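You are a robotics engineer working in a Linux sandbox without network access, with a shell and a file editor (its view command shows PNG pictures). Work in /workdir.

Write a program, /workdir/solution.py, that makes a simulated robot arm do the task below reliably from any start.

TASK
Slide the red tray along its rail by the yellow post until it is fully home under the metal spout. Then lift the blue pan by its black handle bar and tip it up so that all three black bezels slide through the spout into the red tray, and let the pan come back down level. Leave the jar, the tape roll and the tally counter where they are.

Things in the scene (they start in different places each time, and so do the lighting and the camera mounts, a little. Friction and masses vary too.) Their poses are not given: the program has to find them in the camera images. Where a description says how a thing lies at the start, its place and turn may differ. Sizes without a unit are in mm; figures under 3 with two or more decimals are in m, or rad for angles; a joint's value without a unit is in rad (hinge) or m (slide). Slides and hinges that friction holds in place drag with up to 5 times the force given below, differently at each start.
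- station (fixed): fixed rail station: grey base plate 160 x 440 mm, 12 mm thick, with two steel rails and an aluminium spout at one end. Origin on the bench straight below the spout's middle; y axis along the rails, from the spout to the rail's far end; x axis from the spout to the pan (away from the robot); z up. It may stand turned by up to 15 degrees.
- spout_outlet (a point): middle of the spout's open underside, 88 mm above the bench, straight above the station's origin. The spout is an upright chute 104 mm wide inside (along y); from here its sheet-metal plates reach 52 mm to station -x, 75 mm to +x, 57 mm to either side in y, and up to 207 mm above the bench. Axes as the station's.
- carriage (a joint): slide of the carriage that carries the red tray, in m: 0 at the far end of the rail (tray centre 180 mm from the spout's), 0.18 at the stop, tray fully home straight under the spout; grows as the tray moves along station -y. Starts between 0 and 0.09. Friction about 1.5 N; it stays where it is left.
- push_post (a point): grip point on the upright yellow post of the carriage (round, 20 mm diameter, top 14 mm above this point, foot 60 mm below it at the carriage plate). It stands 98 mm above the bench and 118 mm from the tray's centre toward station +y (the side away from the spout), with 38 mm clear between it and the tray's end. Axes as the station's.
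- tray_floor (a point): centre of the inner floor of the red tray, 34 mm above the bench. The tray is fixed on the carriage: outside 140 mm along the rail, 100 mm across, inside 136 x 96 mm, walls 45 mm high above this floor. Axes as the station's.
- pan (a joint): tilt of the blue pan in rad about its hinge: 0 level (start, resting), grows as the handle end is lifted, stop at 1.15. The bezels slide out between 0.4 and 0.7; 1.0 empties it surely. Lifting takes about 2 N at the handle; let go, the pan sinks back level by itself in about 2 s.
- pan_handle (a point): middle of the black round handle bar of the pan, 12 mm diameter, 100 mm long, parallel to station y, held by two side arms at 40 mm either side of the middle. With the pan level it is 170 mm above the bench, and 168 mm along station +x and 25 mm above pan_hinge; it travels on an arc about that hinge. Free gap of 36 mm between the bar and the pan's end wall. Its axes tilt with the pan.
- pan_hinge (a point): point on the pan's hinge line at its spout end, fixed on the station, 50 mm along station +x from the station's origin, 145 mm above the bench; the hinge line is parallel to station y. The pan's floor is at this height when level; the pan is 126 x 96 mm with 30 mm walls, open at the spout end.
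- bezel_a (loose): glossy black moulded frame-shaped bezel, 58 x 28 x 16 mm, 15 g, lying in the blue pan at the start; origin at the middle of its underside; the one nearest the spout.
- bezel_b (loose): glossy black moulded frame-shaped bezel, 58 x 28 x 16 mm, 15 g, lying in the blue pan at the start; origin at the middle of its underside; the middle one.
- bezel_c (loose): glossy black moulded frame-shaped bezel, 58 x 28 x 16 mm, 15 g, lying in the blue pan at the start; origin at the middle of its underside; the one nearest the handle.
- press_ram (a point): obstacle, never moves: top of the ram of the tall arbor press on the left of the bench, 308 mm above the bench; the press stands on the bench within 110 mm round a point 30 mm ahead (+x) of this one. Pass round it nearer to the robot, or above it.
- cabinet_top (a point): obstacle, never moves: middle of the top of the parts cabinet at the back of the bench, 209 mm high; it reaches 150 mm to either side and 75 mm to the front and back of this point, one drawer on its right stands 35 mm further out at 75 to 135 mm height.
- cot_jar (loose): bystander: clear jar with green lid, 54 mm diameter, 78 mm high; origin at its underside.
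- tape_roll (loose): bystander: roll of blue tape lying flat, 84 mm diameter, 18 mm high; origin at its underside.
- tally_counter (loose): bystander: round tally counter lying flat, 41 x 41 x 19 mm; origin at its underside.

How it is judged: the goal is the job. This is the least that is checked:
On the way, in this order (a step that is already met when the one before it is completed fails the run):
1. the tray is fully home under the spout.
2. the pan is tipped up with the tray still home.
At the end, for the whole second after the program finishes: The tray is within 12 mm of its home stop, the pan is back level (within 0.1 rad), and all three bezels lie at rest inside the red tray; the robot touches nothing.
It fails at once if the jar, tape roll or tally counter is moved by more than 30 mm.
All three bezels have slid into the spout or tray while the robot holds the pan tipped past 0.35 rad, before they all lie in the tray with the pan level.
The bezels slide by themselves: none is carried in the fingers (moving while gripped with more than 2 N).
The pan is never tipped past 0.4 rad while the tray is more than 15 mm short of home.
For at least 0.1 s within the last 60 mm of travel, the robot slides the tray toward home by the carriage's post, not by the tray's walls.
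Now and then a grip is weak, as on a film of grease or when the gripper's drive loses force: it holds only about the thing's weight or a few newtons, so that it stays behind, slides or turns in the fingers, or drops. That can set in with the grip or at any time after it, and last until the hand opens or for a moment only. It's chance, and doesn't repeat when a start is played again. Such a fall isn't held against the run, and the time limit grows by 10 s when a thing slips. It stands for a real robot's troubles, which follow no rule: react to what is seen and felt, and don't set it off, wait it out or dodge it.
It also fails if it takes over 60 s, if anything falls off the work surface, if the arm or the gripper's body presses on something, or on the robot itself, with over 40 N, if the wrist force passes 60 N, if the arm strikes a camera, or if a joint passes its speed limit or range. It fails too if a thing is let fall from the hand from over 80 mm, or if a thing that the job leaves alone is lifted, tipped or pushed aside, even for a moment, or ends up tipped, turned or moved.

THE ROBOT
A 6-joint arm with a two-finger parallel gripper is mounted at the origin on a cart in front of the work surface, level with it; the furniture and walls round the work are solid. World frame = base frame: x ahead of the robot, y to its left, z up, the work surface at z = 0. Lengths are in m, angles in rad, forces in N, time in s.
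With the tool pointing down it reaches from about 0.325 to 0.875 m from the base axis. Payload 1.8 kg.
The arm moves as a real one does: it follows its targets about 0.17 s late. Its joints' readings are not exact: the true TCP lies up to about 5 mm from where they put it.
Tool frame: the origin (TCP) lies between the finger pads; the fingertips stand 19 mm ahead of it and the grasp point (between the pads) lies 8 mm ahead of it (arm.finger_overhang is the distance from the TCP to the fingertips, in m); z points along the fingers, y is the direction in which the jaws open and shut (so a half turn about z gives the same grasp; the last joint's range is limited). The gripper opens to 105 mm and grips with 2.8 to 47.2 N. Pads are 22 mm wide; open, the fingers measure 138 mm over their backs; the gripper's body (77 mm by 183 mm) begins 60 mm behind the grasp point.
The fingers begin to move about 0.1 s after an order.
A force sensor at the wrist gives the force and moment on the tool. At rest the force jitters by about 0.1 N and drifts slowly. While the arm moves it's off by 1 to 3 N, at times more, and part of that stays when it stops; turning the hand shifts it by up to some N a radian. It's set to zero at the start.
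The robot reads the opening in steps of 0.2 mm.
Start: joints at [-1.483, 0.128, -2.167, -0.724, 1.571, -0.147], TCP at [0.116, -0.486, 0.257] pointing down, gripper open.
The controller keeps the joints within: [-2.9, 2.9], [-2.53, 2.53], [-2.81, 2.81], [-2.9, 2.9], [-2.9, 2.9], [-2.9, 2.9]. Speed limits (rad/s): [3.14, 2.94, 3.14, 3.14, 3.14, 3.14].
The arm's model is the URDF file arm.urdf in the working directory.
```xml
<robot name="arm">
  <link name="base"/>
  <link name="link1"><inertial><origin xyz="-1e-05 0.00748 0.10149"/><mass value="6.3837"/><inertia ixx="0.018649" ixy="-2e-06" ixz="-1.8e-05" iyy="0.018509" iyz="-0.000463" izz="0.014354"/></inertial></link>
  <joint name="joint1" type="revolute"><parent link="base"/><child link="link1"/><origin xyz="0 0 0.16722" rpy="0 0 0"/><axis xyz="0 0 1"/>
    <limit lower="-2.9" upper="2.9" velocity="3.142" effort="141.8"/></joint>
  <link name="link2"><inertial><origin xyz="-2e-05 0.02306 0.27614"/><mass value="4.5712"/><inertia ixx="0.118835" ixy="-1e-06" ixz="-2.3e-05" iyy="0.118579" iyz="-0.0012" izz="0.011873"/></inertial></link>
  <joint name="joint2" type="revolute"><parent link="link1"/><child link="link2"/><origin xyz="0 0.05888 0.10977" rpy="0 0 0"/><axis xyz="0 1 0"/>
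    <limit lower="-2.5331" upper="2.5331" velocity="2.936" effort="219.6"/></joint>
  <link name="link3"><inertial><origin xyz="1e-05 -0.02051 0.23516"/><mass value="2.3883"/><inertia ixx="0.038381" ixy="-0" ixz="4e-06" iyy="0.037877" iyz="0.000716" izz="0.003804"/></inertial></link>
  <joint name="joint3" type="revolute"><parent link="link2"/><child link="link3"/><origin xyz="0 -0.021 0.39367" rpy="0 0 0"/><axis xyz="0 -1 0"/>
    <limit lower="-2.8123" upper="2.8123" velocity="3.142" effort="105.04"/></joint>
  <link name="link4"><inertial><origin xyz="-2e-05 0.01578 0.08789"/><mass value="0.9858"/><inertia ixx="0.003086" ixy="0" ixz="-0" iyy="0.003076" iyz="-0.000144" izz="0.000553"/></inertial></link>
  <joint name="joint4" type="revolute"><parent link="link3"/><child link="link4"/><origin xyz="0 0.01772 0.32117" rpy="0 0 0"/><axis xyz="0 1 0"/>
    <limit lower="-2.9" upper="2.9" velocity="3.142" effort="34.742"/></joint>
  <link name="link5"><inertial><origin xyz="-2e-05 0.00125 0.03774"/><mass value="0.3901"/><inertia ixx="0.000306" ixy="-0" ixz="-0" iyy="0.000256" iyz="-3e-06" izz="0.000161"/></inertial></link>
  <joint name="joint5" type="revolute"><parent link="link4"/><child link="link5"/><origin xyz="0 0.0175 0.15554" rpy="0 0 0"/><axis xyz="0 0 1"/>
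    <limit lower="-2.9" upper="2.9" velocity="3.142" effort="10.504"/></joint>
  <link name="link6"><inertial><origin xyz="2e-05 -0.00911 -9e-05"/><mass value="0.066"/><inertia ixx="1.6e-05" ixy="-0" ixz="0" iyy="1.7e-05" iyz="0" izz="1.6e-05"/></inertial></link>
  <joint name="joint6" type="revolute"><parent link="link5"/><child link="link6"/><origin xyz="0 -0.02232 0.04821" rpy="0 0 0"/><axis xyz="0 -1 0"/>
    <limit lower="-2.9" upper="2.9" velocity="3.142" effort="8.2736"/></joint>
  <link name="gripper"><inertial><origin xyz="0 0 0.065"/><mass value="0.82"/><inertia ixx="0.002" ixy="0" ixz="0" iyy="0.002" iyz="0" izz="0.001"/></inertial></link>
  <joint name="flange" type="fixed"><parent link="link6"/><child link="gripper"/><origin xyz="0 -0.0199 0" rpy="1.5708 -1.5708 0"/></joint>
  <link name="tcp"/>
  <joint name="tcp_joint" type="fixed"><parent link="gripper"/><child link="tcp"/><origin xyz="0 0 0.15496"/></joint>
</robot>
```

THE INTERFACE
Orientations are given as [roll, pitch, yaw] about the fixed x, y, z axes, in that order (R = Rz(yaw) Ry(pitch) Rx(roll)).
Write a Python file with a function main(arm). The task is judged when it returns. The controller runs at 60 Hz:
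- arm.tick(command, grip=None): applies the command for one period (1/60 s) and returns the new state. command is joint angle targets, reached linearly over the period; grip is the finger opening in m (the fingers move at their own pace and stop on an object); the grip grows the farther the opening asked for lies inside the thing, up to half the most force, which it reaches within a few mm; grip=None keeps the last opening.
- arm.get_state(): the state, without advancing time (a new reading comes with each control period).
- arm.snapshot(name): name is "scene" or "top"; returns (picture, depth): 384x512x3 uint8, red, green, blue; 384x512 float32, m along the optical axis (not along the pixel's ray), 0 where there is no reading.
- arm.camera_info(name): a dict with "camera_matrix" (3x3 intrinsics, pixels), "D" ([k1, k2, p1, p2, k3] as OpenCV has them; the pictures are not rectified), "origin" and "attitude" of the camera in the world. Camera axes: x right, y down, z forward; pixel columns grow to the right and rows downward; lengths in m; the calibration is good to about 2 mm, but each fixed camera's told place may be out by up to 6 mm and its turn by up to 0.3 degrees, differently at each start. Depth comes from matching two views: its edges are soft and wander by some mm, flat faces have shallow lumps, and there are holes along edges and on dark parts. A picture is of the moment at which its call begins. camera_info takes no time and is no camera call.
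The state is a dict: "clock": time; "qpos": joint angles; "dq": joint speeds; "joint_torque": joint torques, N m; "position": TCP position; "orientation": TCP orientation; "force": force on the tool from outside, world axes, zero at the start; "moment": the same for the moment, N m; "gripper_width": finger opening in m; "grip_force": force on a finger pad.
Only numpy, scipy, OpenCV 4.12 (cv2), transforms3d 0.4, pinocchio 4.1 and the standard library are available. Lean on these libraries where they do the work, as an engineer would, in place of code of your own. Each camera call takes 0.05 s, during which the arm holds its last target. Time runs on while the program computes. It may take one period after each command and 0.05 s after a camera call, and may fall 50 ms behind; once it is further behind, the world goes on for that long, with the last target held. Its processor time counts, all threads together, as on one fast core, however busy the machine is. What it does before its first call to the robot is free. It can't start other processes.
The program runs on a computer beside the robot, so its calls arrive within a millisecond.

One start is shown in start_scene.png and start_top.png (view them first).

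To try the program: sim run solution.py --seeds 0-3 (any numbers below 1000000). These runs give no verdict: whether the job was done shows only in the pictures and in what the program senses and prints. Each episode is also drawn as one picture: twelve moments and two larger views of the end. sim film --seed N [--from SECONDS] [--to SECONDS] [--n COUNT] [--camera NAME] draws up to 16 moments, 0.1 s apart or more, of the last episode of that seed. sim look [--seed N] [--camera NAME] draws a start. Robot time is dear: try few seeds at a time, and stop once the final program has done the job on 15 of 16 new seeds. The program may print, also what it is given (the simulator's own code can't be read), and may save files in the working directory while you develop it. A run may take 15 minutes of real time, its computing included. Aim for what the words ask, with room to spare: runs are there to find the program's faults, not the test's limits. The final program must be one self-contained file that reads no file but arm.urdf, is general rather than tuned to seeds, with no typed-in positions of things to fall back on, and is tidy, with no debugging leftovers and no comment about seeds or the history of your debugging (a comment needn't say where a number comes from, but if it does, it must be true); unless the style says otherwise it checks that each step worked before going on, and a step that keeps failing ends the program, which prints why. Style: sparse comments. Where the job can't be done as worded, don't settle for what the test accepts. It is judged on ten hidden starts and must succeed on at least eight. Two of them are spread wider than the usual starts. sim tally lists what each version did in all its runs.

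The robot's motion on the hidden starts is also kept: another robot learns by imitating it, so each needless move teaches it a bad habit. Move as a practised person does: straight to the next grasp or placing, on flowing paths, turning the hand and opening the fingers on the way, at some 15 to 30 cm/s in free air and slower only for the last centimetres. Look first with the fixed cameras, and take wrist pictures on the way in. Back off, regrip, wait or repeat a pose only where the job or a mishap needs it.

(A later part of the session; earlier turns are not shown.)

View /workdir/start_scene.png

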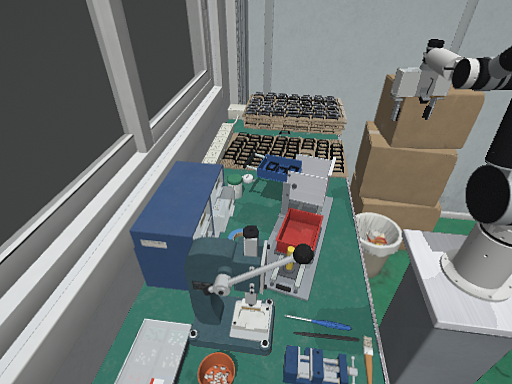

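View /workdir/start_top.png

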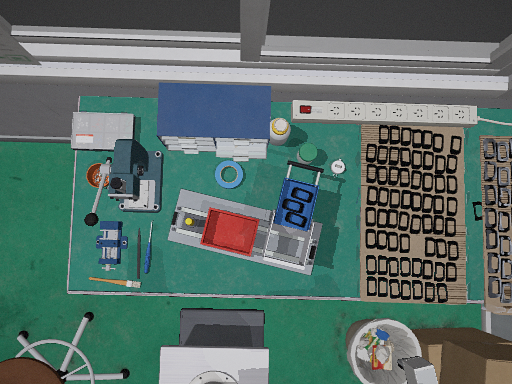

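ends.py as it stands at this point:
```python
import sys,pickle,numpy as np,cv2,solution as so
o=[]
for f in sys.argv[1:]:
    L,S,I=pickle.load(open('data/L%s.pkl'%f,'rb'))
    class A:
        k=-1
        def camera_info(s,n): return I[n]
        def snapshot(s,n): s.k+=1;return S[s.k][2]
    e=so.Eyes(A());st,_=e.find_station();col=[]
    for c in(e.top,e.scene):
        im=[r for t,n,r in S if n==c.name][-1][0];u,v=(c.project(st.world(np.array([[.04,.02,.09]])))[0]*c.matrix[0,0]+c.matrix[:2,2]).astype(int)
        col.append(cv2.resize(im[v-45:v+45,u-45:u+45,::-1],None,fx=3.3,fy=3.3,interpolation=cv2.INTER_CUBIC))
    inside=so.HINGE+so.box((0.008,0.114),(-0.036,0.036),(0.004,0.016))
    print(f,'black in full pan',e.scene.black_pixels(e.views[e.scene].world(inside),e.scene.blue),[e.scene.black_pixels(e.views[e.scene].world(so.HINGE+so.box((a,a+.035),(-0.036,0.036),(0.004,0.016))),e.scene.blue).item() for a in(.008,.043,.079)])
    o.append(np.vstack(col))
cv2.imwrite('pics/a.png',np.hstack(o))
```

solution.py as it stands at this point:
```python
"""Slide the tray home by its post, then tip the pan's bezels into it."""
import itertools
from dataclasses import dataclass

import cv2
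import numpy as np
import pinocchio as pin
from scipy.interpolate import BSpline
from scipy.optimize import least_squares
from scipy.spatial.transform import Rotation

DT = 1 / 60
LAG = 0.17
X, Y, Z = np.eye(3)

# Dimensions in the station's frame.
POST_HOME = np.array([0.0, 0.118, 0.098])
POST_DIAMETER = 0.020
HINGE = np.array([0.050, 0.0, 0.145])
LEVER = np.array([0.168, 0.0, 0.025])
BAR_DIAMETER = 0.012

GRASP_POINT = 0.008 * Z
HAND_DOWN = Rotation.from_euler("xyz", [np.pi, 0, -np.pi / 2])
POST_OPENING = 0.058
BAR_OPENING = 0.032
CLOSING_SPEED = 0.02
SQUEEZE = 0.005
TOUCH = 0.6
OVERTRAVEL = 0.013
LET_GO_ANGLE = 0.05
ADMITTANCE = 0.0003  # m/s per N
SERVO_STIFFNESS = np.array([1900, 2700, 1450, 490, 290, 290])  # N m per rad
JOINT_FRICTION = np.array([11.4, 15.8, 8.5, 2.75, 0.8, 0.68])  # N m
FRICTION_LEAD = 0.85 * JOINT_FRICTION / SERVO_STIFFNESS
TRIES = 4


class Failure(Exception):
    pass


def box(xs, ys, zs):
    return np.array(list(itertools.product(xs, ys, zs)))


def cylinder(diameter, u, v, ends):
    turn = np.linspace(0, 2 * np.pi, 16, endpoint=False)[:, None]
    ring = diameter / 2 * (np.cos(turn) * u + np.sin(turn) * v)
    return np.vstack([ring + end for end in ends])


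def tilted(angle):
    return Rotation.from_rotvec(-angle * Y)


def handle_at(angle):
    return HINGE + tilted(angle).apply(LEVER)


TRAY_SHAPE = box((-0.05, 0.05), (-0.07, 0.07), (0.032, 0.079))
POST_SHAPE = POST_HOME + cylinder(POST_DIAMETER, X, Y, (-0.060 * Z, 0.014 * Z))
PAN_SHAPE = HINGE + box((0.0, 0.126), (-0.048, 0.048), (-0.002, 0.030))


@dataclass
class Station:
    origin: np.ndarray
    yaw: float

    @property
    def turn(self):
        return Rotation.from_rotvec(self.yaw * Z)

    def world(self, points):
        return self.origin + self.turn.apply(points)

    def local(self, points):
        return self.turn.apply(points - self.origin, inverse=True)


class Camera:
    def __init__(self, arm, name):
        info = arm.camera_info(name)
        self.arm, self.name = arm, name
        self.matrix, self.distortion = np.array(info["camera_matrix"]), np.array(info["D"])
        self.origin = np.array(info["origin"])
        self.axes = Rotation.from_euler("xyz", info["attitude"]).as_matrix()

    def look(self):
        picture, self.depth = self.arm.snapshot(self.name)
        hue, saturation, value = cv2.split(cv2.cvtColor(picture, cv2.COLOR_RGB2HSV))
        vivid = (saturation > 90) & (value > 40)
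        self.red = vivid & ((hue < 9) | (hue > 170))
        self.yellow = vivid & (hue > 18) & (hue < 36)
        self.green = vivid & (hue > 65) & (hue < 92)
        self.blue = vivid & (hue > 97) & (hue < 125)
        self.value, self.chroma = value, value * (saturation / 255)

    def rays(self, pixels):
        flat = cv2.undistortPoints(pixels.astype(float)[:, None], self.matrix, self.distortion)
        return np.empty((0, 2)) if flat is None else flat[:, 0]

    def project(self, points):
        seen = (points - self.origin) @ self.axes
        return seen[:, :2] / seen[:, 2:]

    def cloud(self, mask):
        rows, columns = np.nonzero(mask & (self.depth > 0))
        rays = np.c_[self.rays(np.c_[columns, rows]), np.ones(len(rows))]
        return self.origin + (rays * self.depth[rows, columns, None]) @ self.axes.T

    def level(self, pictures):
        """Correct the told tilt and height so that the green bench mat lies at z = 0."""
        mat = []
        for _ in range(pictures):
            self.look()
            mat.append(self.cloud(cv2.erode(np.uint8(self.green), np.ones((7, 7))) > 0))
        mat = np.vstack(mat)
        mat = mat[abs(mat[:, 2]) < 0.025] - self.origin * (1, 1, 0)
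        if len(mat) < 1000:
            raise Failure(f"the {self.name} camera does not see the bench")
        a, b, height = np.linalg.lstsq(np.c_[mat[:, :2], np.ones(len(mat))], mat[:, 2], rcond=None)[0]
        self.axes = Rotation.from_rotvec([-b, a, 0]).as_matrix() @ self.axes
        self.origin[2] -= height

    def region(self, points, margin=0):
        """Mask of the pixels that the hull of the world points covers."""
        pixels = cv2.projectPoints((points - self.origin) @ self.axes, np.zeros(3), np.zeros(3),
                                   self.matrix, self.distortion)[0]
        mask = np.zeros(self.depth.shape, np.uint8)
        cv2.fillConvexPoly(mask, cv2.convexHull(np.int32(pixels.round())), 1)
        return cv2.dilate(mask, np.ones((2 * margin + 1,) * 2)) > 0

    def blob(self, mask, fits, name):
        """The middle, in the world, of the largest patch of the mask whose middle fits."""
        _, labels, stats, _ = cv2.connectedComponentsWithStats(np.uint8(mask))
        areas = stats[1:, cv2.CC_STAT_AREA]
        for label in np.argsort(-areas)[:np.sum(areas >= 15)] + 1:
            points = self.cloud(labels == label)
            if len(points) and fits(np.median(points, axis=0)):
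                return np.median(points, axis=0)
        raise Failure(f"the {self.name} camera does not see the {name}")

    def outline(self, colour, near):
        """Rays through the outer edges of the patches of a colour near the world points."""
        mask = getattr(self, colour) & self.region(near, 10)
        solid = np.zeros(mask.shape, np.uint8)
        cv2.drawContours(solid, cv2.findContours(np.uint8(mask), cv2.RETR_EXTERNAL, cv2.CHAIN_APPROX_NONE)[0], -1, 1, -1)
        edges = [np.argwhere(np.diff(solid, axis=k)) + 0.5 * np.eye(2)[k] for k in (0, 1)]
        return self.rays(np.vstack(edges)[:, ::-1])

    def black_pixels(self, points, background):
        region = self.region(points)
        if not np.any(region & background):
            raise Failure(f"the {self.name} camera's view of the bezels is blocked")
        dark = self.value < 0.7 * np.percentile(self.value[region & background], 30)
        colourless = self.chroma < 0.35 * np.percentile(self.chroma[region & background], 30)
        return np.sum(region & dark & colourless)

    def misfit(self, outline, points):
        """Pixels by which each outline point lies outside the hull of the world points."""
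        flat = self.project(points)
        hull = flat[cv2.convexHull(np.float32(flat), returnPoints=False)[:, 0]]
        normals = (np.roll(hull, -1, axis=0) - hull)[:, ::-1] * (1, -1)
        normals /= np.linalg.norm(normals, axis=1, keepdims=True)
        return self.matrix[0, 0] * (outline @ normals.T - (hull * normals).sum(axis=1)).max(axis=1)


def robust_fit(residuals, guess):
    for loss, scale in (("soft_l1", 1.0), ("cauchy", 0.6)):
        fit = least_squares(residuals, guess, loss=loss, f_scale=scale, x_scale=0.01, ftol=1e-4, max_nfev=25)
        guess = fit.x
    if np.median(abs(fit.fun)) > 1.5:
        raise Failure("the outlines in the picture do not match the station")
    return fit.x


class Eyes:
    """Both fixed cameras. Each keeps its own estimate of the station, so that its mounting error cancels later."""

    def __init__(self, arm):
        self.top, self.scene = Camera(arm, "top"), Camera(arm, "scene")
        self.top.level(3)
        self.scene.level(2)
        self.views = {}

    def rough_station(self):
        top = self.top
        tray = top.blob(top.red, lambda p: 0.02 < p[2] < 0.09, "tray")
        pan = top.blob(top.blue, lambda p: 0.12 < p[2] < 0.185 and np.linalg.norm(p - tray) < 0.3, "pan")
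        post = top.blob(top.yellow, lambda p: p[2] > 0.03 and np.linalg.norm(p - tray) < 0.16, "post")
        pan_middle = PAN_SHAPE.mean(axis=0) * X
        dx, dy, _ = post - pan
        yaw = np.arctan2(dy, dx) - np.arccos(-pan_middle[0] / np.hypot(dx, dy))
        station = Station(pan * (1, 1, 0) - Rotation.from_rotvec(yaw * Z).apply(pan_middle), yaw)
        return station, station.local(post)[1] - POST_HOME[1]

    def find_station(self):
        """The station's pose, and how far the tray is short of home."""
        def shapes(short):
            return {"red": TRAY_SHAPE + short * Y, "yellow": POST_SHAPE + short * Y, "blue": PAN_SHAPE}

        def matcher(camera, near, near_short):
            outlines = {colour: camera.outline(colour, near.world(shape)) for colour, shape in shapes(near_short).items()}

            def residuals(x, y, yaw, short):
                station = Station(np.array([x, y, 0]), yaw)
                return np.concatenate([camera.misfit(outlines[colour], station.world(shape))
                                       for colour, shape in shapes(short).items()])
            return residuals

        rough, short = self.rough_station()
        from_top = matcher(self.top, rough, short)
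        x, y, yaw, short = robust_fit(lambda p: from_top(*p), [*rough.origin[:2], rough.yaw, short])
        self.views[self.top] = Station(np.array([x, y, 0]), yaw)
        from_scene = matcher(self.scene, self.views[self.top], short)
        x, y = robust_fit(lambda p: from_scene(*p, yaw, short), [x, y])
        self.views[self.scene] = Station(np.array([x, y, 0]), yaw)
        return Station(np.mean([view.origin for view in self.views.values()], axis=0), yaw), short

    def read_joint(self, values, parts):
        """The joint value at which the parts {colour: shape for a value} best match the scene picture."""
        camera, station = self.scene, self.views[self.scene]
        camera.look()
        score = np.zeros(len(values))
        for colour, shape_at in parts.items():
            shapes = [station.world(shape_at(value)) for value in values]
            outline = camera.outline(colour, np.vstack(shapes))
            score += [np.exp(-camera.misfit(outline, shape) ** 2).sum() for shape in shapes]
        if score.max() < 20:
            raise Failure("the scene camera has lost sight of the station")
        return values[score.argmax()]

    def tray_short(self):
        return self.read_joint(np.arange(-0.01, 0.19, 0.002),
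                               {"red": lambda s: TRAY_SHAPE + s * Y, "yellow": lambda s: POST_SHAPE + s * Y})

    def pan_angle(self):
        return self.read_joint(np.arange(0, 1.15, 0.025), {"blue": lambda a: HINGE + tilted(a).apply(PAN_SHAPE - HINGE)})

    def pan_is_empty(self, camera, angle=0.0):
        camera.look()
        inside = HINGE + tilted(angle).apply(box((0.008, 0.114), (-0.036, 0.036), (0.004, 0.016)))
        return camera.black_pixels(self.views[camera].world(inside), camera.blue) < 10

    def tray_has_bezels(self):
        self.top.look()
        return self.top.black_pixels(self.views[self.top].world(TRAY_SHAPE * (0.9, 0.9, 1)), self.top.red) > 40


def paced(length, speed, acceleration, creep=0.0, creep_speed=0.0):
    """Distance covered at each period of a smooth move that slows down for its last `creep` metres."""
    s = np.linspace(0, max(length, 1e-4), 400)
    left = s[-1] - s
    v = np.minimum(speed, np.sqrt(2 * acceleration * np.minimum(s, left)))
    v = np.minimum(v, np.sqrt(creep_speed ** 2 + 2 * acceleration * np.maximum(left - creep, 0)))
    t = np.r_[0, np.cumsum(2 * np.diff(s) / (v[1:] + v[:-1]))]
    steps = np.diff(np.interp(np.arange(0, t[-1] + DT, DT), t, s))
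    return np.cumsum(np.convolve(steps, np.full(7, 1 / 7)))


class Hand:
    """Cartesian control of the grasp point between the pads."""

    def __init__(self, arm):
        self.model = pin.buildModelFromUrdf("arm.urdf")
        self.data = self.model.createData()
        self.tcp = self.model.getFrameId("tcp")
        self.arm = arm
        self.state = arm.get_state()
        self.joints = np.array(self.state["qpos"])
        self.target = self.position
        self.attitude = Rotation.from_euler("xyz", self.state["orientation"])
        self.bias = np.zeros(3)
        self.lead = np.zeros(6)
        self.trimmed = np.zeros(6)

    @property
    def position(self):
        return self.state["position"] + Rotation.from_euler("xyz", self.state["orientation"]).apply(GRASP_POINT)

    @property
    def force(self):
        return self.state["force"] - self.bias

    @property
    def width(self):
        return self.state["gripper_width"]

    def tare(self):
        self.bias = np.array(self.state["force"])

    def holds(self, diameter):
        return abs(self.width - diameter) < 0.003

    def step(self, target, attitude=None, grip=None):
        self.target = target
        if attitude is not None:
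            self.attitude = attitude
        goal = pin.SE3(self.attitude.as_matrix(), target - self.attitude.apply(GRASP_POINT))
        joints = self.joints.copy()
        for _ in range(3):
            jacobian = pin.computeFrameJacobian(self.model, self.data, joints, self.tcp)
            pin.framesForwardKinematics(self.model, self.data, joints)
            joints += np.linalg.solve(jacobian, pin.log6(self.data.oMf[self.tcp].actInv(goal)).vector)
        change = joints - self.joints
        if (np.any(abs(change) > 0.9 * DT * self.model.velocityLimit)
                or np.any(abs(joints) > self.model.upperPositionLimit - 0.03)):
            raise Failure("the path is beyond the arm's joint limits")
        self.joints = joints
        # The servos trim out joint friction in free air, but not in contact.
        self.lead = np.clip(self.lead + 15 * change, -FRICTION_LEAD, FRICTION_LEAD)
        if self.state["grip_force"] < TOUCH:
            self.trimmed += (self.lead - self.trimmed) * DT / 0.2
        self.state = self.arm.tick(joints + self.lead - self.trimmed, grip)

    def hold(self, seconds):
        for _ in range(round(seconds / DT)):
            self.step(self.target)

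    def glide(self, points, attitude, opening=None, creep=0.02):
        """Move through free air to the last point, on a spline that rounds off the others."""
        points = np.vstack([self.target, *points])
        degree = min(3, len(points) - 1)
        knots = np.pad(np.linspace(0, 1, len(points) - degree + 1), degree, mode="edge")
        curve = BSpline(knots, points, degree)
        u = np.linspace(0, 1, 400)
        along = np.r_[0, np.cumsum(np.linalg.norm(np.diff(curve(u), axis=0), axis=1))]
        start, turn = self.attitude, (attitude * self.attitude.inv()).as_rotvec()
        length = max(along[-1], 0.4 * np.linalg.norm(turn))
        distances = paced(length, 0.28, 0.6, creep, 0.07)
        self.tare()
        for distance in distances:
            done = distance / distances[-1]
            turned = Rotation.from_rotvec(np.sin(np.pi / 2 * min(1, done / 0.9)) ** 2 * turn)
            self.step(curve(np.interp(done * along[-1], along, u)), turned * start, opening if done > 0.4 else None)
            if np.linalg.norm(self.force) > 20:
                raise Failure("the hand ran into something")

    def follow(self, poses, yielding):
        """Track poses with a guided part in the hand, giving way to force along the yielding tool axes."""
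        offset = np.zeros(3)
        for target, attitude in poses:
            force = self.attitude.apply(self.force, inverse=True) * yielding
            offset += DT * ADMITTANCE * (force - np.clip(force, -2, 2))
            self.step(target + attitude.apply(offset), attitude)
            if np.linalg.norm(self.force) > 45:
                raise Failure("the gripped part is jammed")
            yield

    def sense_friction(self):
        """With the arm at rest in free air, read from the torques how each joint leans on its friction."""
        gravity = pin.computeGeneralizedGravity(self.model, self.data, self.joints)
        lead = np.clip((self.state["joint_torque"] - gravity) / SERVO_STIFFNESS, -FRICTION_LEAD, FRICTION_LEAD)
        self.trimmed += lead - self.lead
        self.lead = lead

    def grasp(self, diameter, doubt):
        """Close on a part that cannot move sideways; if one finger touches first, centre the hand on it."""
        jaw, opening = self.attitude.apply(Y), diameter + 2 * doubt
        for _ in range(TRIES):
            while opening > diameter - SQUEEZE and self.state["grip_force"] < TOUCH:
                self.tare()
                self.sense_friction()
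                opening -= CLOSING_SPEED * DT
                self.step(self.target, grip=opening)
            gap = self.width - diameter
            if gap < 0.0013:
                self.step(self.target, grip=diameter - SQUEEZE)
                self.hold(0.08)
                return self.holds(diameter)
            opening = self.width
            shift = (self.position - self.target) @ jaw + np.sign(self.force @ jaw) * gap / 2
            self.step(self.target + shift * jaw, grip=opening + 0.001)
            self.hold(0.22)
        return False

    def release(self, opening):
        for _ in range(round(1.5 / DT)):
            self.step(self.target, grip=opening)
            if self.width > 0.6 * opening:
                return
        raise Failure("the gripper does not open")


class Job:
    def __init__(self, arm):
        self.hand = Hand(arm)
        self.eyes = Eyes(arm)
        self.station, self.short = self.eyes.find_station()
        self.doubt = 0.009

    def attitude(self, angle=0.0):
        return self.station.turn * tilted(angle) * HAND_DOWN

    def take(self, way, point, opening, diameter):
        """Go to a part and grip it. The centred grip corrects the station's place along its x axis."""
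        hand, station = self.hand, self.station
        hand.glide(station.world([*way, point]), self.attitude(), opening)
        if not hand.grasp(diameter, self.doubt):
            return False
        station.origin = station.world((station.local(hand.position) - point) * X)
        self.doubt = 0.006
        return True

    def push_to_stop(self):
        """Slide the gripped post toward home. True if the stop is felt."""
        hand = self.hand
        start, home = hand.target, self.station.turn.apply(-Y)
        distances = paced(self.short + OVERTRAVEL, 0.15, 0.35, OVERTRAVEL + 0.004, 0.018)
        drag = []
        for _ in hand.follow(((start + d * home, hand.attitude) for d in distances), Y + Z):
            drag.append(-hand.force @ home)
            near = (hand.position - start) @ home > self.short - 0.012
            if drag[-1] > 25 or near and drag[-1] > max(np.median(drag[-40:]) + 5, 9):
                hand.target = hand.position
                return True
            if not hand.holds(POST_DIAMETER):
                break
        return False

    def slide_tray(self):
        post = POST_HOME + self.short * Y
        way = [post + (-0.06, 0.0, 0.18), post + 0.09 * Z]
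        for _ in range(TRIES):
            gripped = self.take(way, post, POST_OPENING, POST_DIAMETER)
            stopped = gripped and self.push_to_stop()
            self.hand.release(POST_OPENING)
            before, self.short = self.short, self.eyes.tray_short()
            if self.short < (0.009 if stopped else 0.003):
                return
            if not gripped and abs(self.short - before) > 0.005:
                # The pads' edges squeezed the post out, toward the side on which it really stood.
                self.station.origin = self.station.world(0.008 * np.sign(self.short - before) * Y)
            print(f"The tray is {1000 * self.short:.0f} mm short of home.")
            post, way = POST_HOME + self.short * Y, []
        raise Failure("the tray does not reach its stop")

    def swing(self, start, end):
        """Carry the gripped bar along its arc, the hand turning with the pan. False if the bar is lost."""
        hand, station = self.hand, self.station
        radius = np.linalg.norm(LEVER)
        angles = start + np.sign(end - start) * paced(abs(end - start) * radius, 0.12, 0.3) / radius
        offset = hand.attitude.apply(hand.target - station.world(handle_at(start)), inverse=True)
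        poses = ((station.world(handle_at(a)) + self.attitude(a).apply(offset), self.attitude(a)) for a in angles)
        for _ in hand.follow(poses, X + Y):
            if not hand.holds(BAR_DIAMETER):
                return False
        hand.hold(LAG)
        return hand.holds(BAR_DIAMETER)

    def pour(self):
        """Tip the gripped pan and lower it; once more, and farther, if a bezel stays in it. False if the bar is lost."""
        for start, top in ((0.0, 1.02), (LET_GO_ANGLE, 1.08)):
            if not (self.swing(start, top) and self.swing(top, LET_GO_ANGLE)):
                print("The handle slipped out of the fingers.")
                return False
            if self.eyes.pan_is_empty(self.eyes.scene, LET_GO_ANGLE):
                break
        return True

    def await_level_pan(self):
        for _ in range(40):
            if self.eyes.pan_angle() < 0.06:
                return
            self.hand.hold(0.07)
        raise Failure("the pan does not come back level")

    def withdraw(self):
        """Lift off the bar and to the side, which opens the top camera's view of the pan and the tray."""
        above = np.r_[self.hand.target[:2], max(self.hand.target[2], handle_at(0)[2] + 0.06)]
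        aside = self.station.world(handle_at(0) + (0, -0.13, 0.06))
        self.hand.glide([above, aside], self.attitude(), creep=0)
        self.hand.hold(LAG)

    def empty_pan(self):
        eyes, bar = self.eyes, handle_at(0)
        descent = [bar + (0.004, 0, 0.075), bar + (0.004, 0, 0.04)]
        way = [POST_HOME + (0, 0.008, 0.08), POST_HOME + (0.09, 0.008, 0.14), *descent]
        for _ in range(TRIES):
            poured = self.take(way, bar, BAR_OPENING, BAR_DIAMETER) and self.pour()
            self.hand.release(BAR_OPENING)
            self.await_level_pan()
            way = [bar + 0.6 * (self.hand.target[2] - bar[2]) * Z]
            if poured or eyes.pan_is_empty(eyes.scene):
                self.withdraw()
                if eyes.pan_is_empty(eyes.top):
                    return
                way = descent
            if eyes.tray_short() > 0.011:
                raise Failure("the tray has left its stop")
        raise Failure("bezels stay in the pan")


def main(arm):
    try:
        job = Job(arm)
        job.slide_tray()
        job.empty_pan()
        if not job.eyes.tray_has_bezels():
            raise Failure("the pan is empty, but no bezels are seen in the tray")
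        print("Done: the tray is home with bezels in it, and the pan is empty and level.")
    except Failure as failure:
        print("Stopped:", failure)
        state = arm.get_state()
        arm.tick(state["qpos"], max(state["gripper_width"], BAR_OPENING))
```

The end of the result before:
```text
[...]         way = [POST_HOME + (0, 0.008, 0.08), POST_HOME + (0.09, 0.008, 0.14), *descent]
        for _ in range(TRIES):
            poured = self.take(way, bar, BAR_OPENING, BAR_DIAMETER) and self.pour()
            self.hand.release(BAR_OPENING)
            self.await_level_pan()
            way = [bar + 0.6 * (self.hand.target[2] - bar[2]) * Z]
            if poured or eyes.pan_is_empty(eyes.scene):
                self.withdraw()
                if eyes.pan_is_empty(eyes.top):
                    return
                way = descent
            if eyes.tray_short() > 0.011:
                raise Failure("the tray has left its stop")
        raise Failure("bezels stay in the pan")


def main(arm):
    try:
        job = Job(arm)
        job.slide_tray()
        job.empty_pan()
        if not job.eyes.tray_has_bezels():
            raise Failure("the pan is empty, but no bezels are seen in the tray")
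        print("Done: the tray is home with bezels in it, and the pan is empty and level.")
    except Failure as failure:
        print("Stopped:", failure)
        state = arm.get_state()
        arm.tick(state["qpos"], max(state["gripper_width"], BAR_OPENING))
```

```bash
cd /workdir; python - <<'E'
s=open('solution.py').read()
s=s.replace("tilted(angle) * HAND_DOWN","tilted(HAND_TILT_SHARE * angle) * HAND_DOWN").replace("LET_GO_ANGLE = 0.05\n","LET_GO_ANGLE = 0.05\nHAND_TILT_SHARE = 0.85  # the round bar rolls the rest, which keeps the wrist off its limit\n")
open('solution.py','w').write(s)
E
sed -i 's/\[99\]\*4/[99,99,99,99]/' inj.txt; python clr.py | sed -n '7p;8p'; cat solution.py wrap.txt inj.txt > inj.py; sim run inj.py --seeds 2,3,5 | grep -v -e release -e grasp -e find_st| awk '!/pan_angle/||n++%3==0'
```

```text
(0.42, -0.03) -27 0.09 spout: approach 19 transfer 10 swing 51 j4 138 [1.48 0.61 2.6  2.48 1.66 1.97] 1.3792682191918715
(0.42, -0.03) -27 0.18 spout: approach 28 transfer 10 swing 51 j4 138 [1.48 0.61 2.6  2.48 1.66 2.14] 1.3792664907408492
seed 2: ran (15.32 s)
  peaks (forces smoothed over 0.04 s; joint_speed as a share of its limit): {'wrist_N': 30.14, 'joint_speed': 0.72}
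  printed:
    inject {0.02: 99, 0.012: 1.45}
    3.42 glide None w 58.0 Fmax 3.6 
    4.88 take True w 19.4 Fmax 28.3 [ 421.4 -225.8    0. ]
    6.07 push_to_stop True w 19.4 Fmax 31.7 
    6.35 tray_short 0.002 w 46.4 Fmax 0.0 
    8.48 glide None w 32.1 Fmax 4.0 
    9.27 take True w 11.6 Fmax 8.4 [ 422.2 -226.1    0. ]
    11.38 swing False w 7.4 Fmax 7.4 
    The handle slipped out of the fingers.
    11.65 pan_angle 0.275 w 28.3 Fmax 0.0 
    11.93 black_pixels 2 w 32.1 Fmax 0.0 
    13.75 glide None w 32.1 Fmax 3.0 
    13.97 black_pixels 0 w 32.1 Fmax 0.0 
    14.02 black_pixels 208 w 32.1 Fmax 0.0 
    Done: the tray is home with bezels in it, and the pan is empty and level.
    data/Lb5ddb.pkl
seed 3: ran (15.28 s)
  peaks (forces smoothed over 0.04 s; joint_speed as a share of its limit): {'wrist_N': 18.81, 'joint_speed': 0.69}
  printed:
    inject {0.02: 99, 0.012: 0.85}
    3.67 glide None w 58.0 Fmax 3.2 
    5.15 take True w 19.4 Fmax 26.4 [ 443.1 -203.9    0. ]
    7.22 push_to_stop True w 19.4 Fmax 15.1 
    7.50 tray_short 0.0 w 46.4 Fmax 0.0 
    9.63 glide None w 32.1 Fmax 3.5 
    10.47 take True w 11.6 Fmax 13.3 [ 443.1 -203.9    0. ]
    11.85 swing False w 8.4 Fmax 13.2 
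    The handle slipped out of the fingers.
    12.12 pan_angle 0.0 w 28.5 Fmax 0.0 
    12.17 black_pixels 2 w 30.8 Fmax 0.0 
    13.72 glide None w 32.1 Fmax 2.9 
    13.93 black_pixels 0 w 32.1 Fmax 0.0 
    13.98 black_pixels 216 w 32.1 Fmax 0.0 
    Done: the tray is home with bezels in it, and the pan is empty and level.
    data/L3c18c.pkl
seed 5: ran (17.23 s)
  peaks (forces smoothed over 0.04 s; joint_speed as a share of its limit): {'wrist_N': 21.75, 'joint_speed': 0.37}
  printed:
    inject {0.02: 99, 0.012: 2.6}
    3.63 glide None w 58.0 Fmax 3.9 
    5.13 take True w 19.4 Fmax 26.2 [ 417.5 -215.     0. ]
    6.92 push_to_stop True w 19.4 Fmax 16.2 
    7.20 tray_short 0.002 w 46.4 Fmax 0.0 
    9.33 glide None w 32.1 Fmax 5.2 
    10.12 take True w 11.6 Fmax 9.7 [ 418.2 -215.2    0. ]
    12.23 swing True w 11.6 Fmax 9.5 
    14.28 swing True w 13.3 Fmax 13.8 
    14.33 black_pixels 2 w 13.3 Fmax 0.0 
    15.67 glide None w 32.1 Fmax 3.7 
    15.88 black_pixels 0 w 32.1 Fmax 0.0 
    15.93 black_pixels 405 w 32.1 Fmax 0.0 
    Done: the tray is home with bezels in it, and the pan is empty and level.
    data/L11126.pkl
seed 2 drawn, picture: /workdir/pics/film_46_2.png
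seed 3 drawn, picture: /workdir/pics/film_46_3.png
seed 5 drawn, picture: /workdir/pics/film_46_5.png
3 run
```

```bash
cd /workdir; sed -i 's/0.4 \* np.linalg.norm(turn)/0.6 * np.linalg.norm(turn)/' solution.py; sim run solution.py --seeds 100-107
cat > mont.py <<'E'
import sys,glob,os,cv2,numpy as np
o=[]
for s in range(int(sys.argv[1]),int(sys.argv[1])+8):
    im=cv2.imread(max(glob.glob(f'pics/film_*_{s}.png'),key=os.path.getmtime))
    o.append(cv2.resize(im[830:1020,270:420],None,fx=3,fy=3,interpolation=cv2.INTER_CUBIC))
cv2.imwrite('pics/a.png',np.vstack([np.hstack(o[:4]),np.hstack(o[4:])]))
E
python mont.py 100
```

View /workdir/pics/a.png

```text
seed 100: ran (16.45 s)
  peaks (forces smoothed over 0.04 s; joint_speed as a share of its limit): {'wrist_N': 20.12, 'joint_speed': 0.37}
  printed:
    Done: the tray is home with bezels in it, and the pan is empty and level.
seed 101: ran (17.38 s)
  peaks (forces smoothed over 0.04 s; joint_speed as a share of its limit): {'wrist_N': 30.09, 'joint_speed': 0.35}
  printed:
    Done: the tray is home with bezels in it, and the pan is empty and level.
seed 102: ran (16.38 s)
  peaks (forces smoothed over 0.04 s; joint_speed as a share of its limit): {'wrist_N': 21.58, 'joint_speed': 0.35}
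  printed:
    Done: the tray is home with bezels in it, and the pan is empty and level.
seed 103: ran (17.62 s)
  peaks (forces smoothed over 0.04 s; joint_speed as a share of its limit): {'wrist_N': 17.01, 'joint_speed': 0.36}
  printed:
    Done: the tray is home with bezels in it, and the pan is empty and level.
seed 104: ran (16.38 s)
  peaks (forces smoothed over 0.04 s; joint_speed as a share of its limit): {'wrist_N': 19.0, 'joint_speed': 0.33}
  printed:
    Done: the tray is home with bezels in it, and the pan is empty and level.
seed 105: ran (17.88 s)
  peaks (forces smoothed over 0.04 s; joint_speed as a share of its limit): {'wrist_N': 21.47, 'joint_speed': 0.38}
  printed:
    Done: the tray is home with bezels in it, and the pan is empty and level.
seed 106: ran (16.73 s)
  peaks (forces smoothed over 0.04 s; joint_speed as a share of its limit): {'wrist_N': 28.36, 'joint_speed': 0.35}
  printed:
    Done: the tray is home with bezels in it, and the pan is empty and level.
seed 107: ran (16.8 s)
  peaks (forces smoothed over 0.04 s; joint_speed as a share of its limit): {'wrist_N': 19.22, 'joint_speed': 0.34}
  printed:
    Done: the tray is home with bezels in it, and the pan is empty and level.
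seed 100 drawn, picture: /workdir/pics/film_54_100.png
seed 101 drawn, picture: /workdir/pics/film_54_101.png
seed 102 drawn, picture: /workdir/pics/film_54_102.png
seed 103 drawn, picture: /workdir/pics/film_54_103.png
seed 104 drawn, picture: /workdir/pics/film_54_104.png
seed 105 drawn, picture: /workdir/pics/film_54_105.png
seed 106 drawn, picture: /workdir/pics/film_54_106.png
seed 107 drawn, picture: /workdir/pics/film_54_107.png
8 run
```

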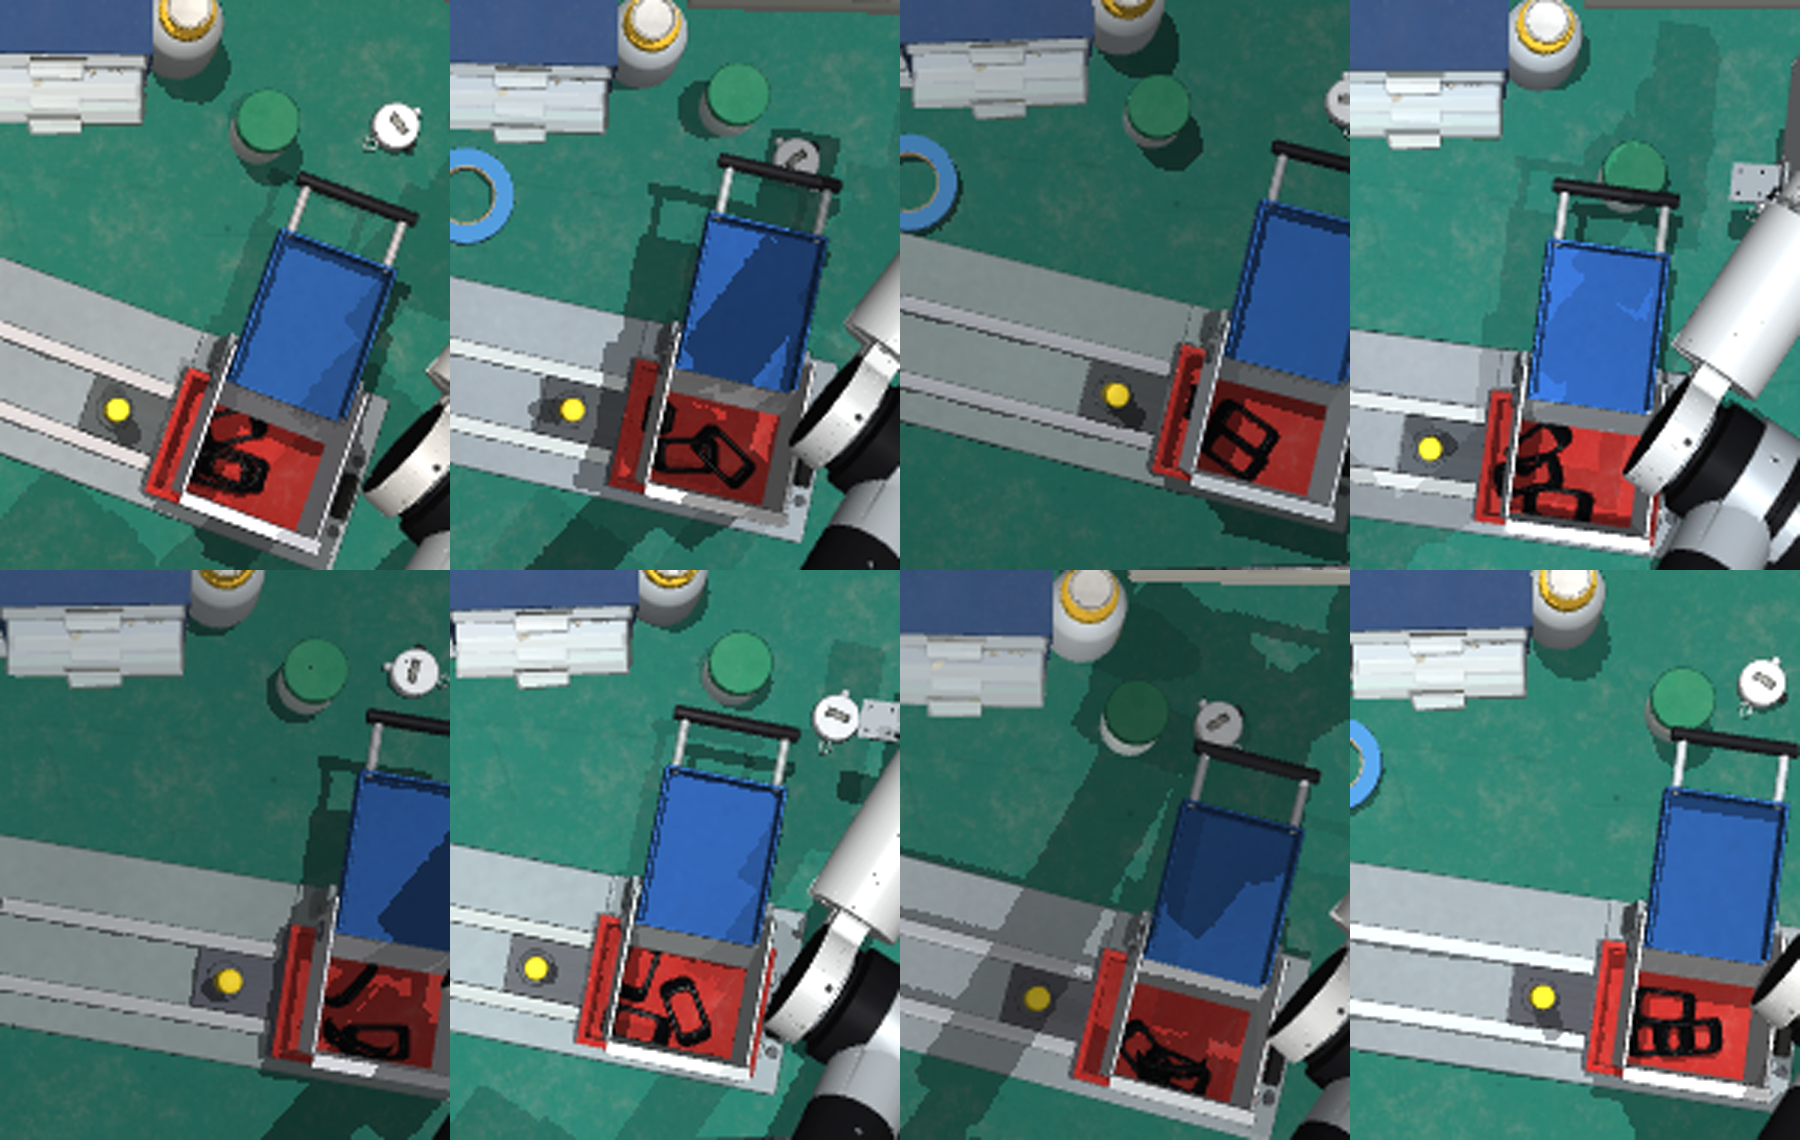

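```bash
cd /workdir; sim run solution.py --seeds 108-115 | grep -v drawn; sed -i 's/270:420/285:435/' mont.py; python mont.py 108; sim tally
```

View /workdir/pics/a.png

```text
seed 108: ran (17.43 s)
  peaks (forces smoothed over 0.04 s; joint_speed as a share of its limit): {'wrist_N': 24.51, 'joint_speed': 0.36}
  printed:
    Done: the tray is home with bezels in it, and the pan is empty and level.
seed 109: ran (16.2 s)
  peaks (forces smoothed over 0.04 s; joint_speed as a share of its limit): {'wrist_N': 22.15, 'joint_speed': 0.37}
  printed:
    Done: the tray is home with bezels in it, and the pan is empty and level.
seed 110: ran (17.95 s)
  peaks (forces smoothed over 0.04 s; joint_speed as a share of its limit): {'wrist_N': 27.66, 'joint_speed': 0.37}
  printed:
    Done: the tray is home with bezels in it, and the pan is empty and level.
seed 111: ran (17.58 s)
  peaks (forces smoothed over 0.04 s; joint_speed as a share of its limit): {'wrist_N': 24.99, 'joint_speed': 0.35}
  printed:
    Done: the tray is home with bezels in it, and the pan is empty and level.
seed 112: ran (17.08 s)
  peaks (forces smoothed over 0.04 s; joint_speed as a share of its limit): {'wrist_N': 34.43, 'joint_speed': 0.35}
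  printed:
    Done: the tray is home with bezels in it, and the pan is empty and level.
seed 113: ran (16.25 s)
  peaks (forces smoothed over 0.04 s; joint_speed as a share of its limit): {'wrist_N': 30.44, 'joint_speed': 0.36}
  printed:
    Done: the tray is home with bezels in it, and the pan is empty and level.
seed 114: ran (16.53 s)
  peaks (forces smoothed over 0.04 s; joint_speed as a share of its limit): {'wrist_N': 28.9, 'joint_speed': 0.35}
  printed:
    Done: the tray is home with bezels in it, and the pan is empty and level.
seed 115: ran (16.7 s)
  peaks (forces smoothed over 0.04 s; joint_speed as a share of its limit): {'wrist_N': 20.47, 'joint_speed': 0.35}
  printed:
    Done: the tray is home with bezels in it, and the pan is empty and level.
8 run
version 1, grab.py: 8 runs, on seeds 0-7; peak wrist force 0 N, highest fall 0 mm, largest shift of a thing to be left alone 0 mm
version 2, dbg.py: 2 runs, on seeds 0-1; peak wrist force 56 N, highest fall 63 mm, largest shift of a thing to be left alone 0 mm
version 3, dbg.py: 3 runs, on seeds 0-2; peak wrist force 44 N, highest fall 72 mm, largest shift of a thing to be left alone 0 mm
version 4, dbg.py: 4 runs, on seeds 1-4; peak wrist force 53 N, highest fall 71 mm, largest shift of a thing to be left alone 0 mm
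version 5, dbg.py: 4 runs, on seeds 2-5; peak wrist force 60 N, highest fall 71 mm, largest shift of a thing to be left alone 0 mm
version 6, dbg.py: 4 runs, on seeds 3-6; peak wrist force 32 N, highest fall 74 mm, largest shift of a thing to be left alone 0 mm
version 7, dbg.py: 6 runs, on seeds 6-11; peak wrist force 34 N, highest fall 74 mm, largest shift of a thing to be left alone 0 mm
version 8, inj.py: 5 runs, on seeds 0-4; peak wrist force 31 N, highest fall 69 mm, largest shift of a thing to be left alone 0 mm
version 9, inj.py: 4 runs, on seeds 2-3,5-6; peak wrist force 30 N, highest fall 71 mm, largest shift of a thing to be left alone 0 mm
version 10, inj.py: 3 runs, on seeds 2-3,5; peak wrist force 0 N, highest fall 0 mm, largest shift of a thing to be left alone 0 mm
version 11, inj.py: 3 runs, on seeds 2-3,5; peak wrist force 30 N, highest fall 66 mm, largest shift of a thing to be left alone 0 mm
version 12, solution.py as it stands: 16 runs, on seeds 100-115; peak wrist force 34 N, highest fall 82 mm, largest shift of a thing to be left alone 0 mm
```

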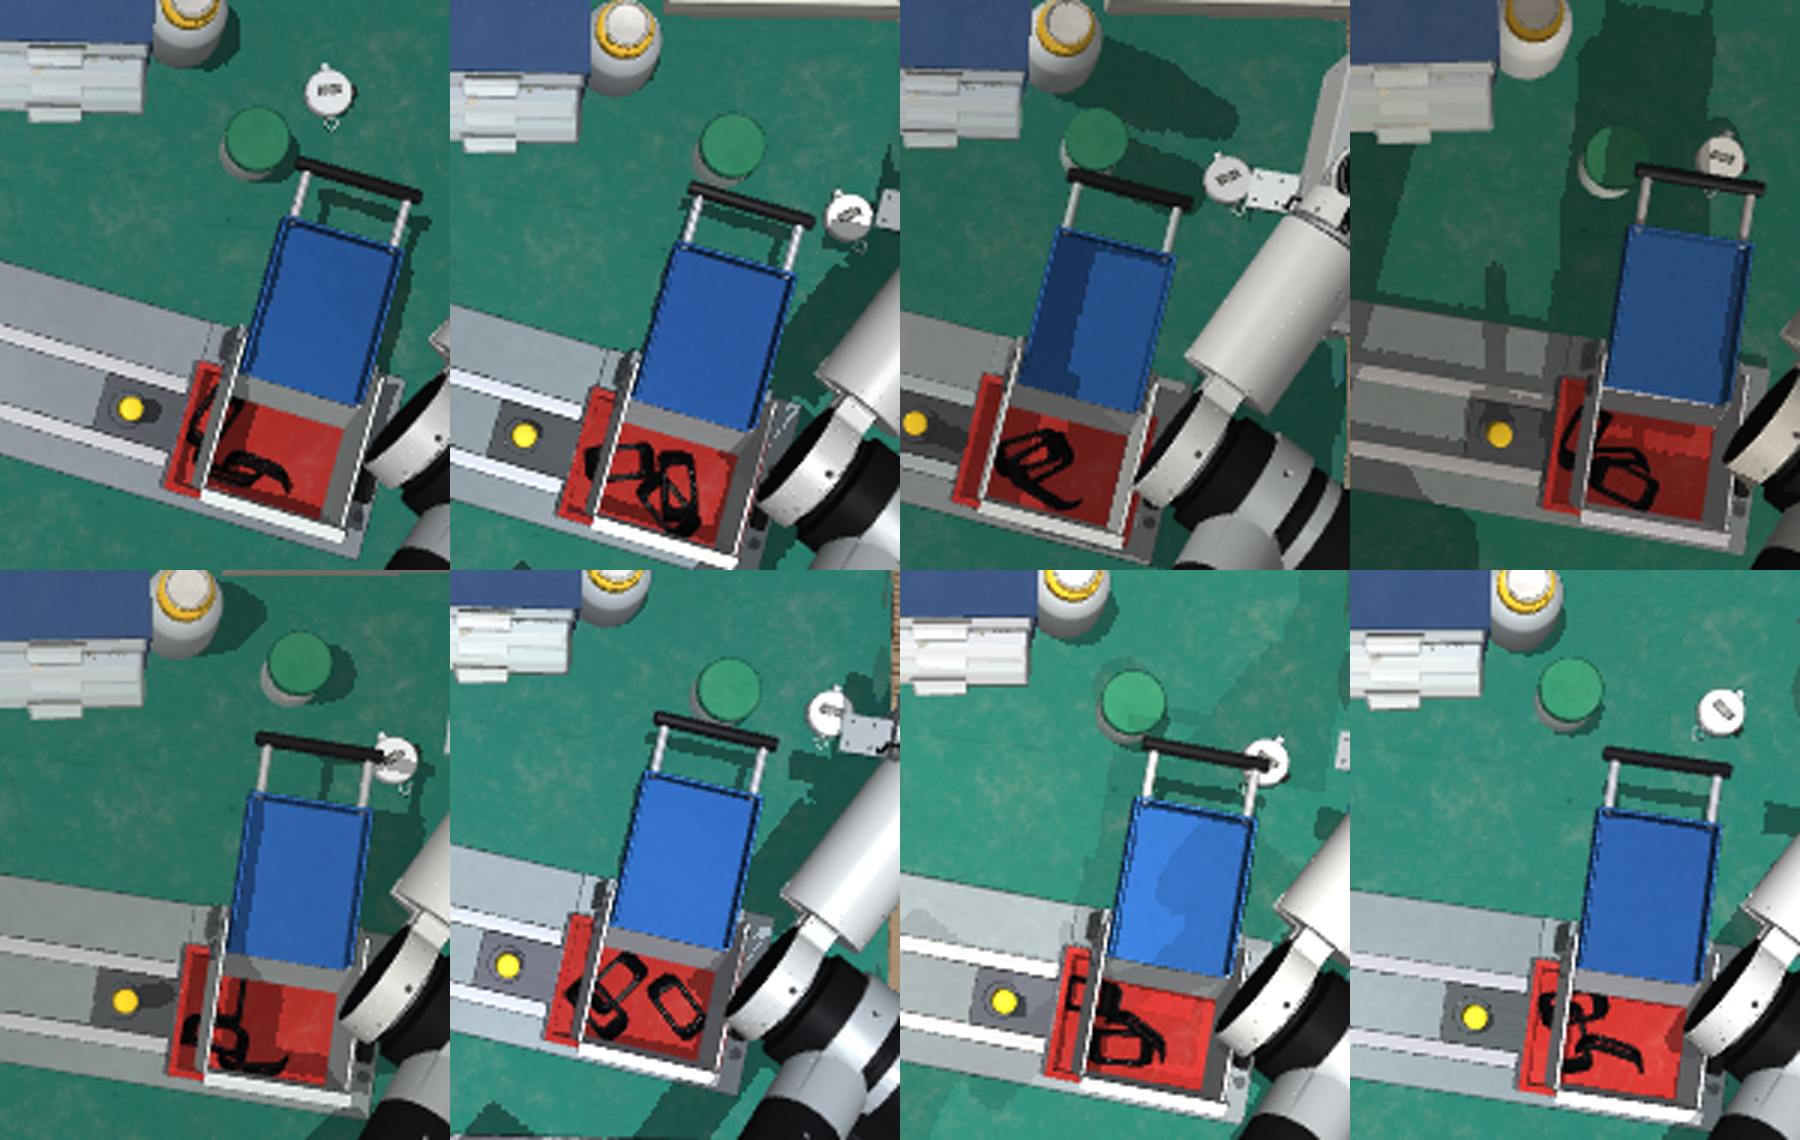

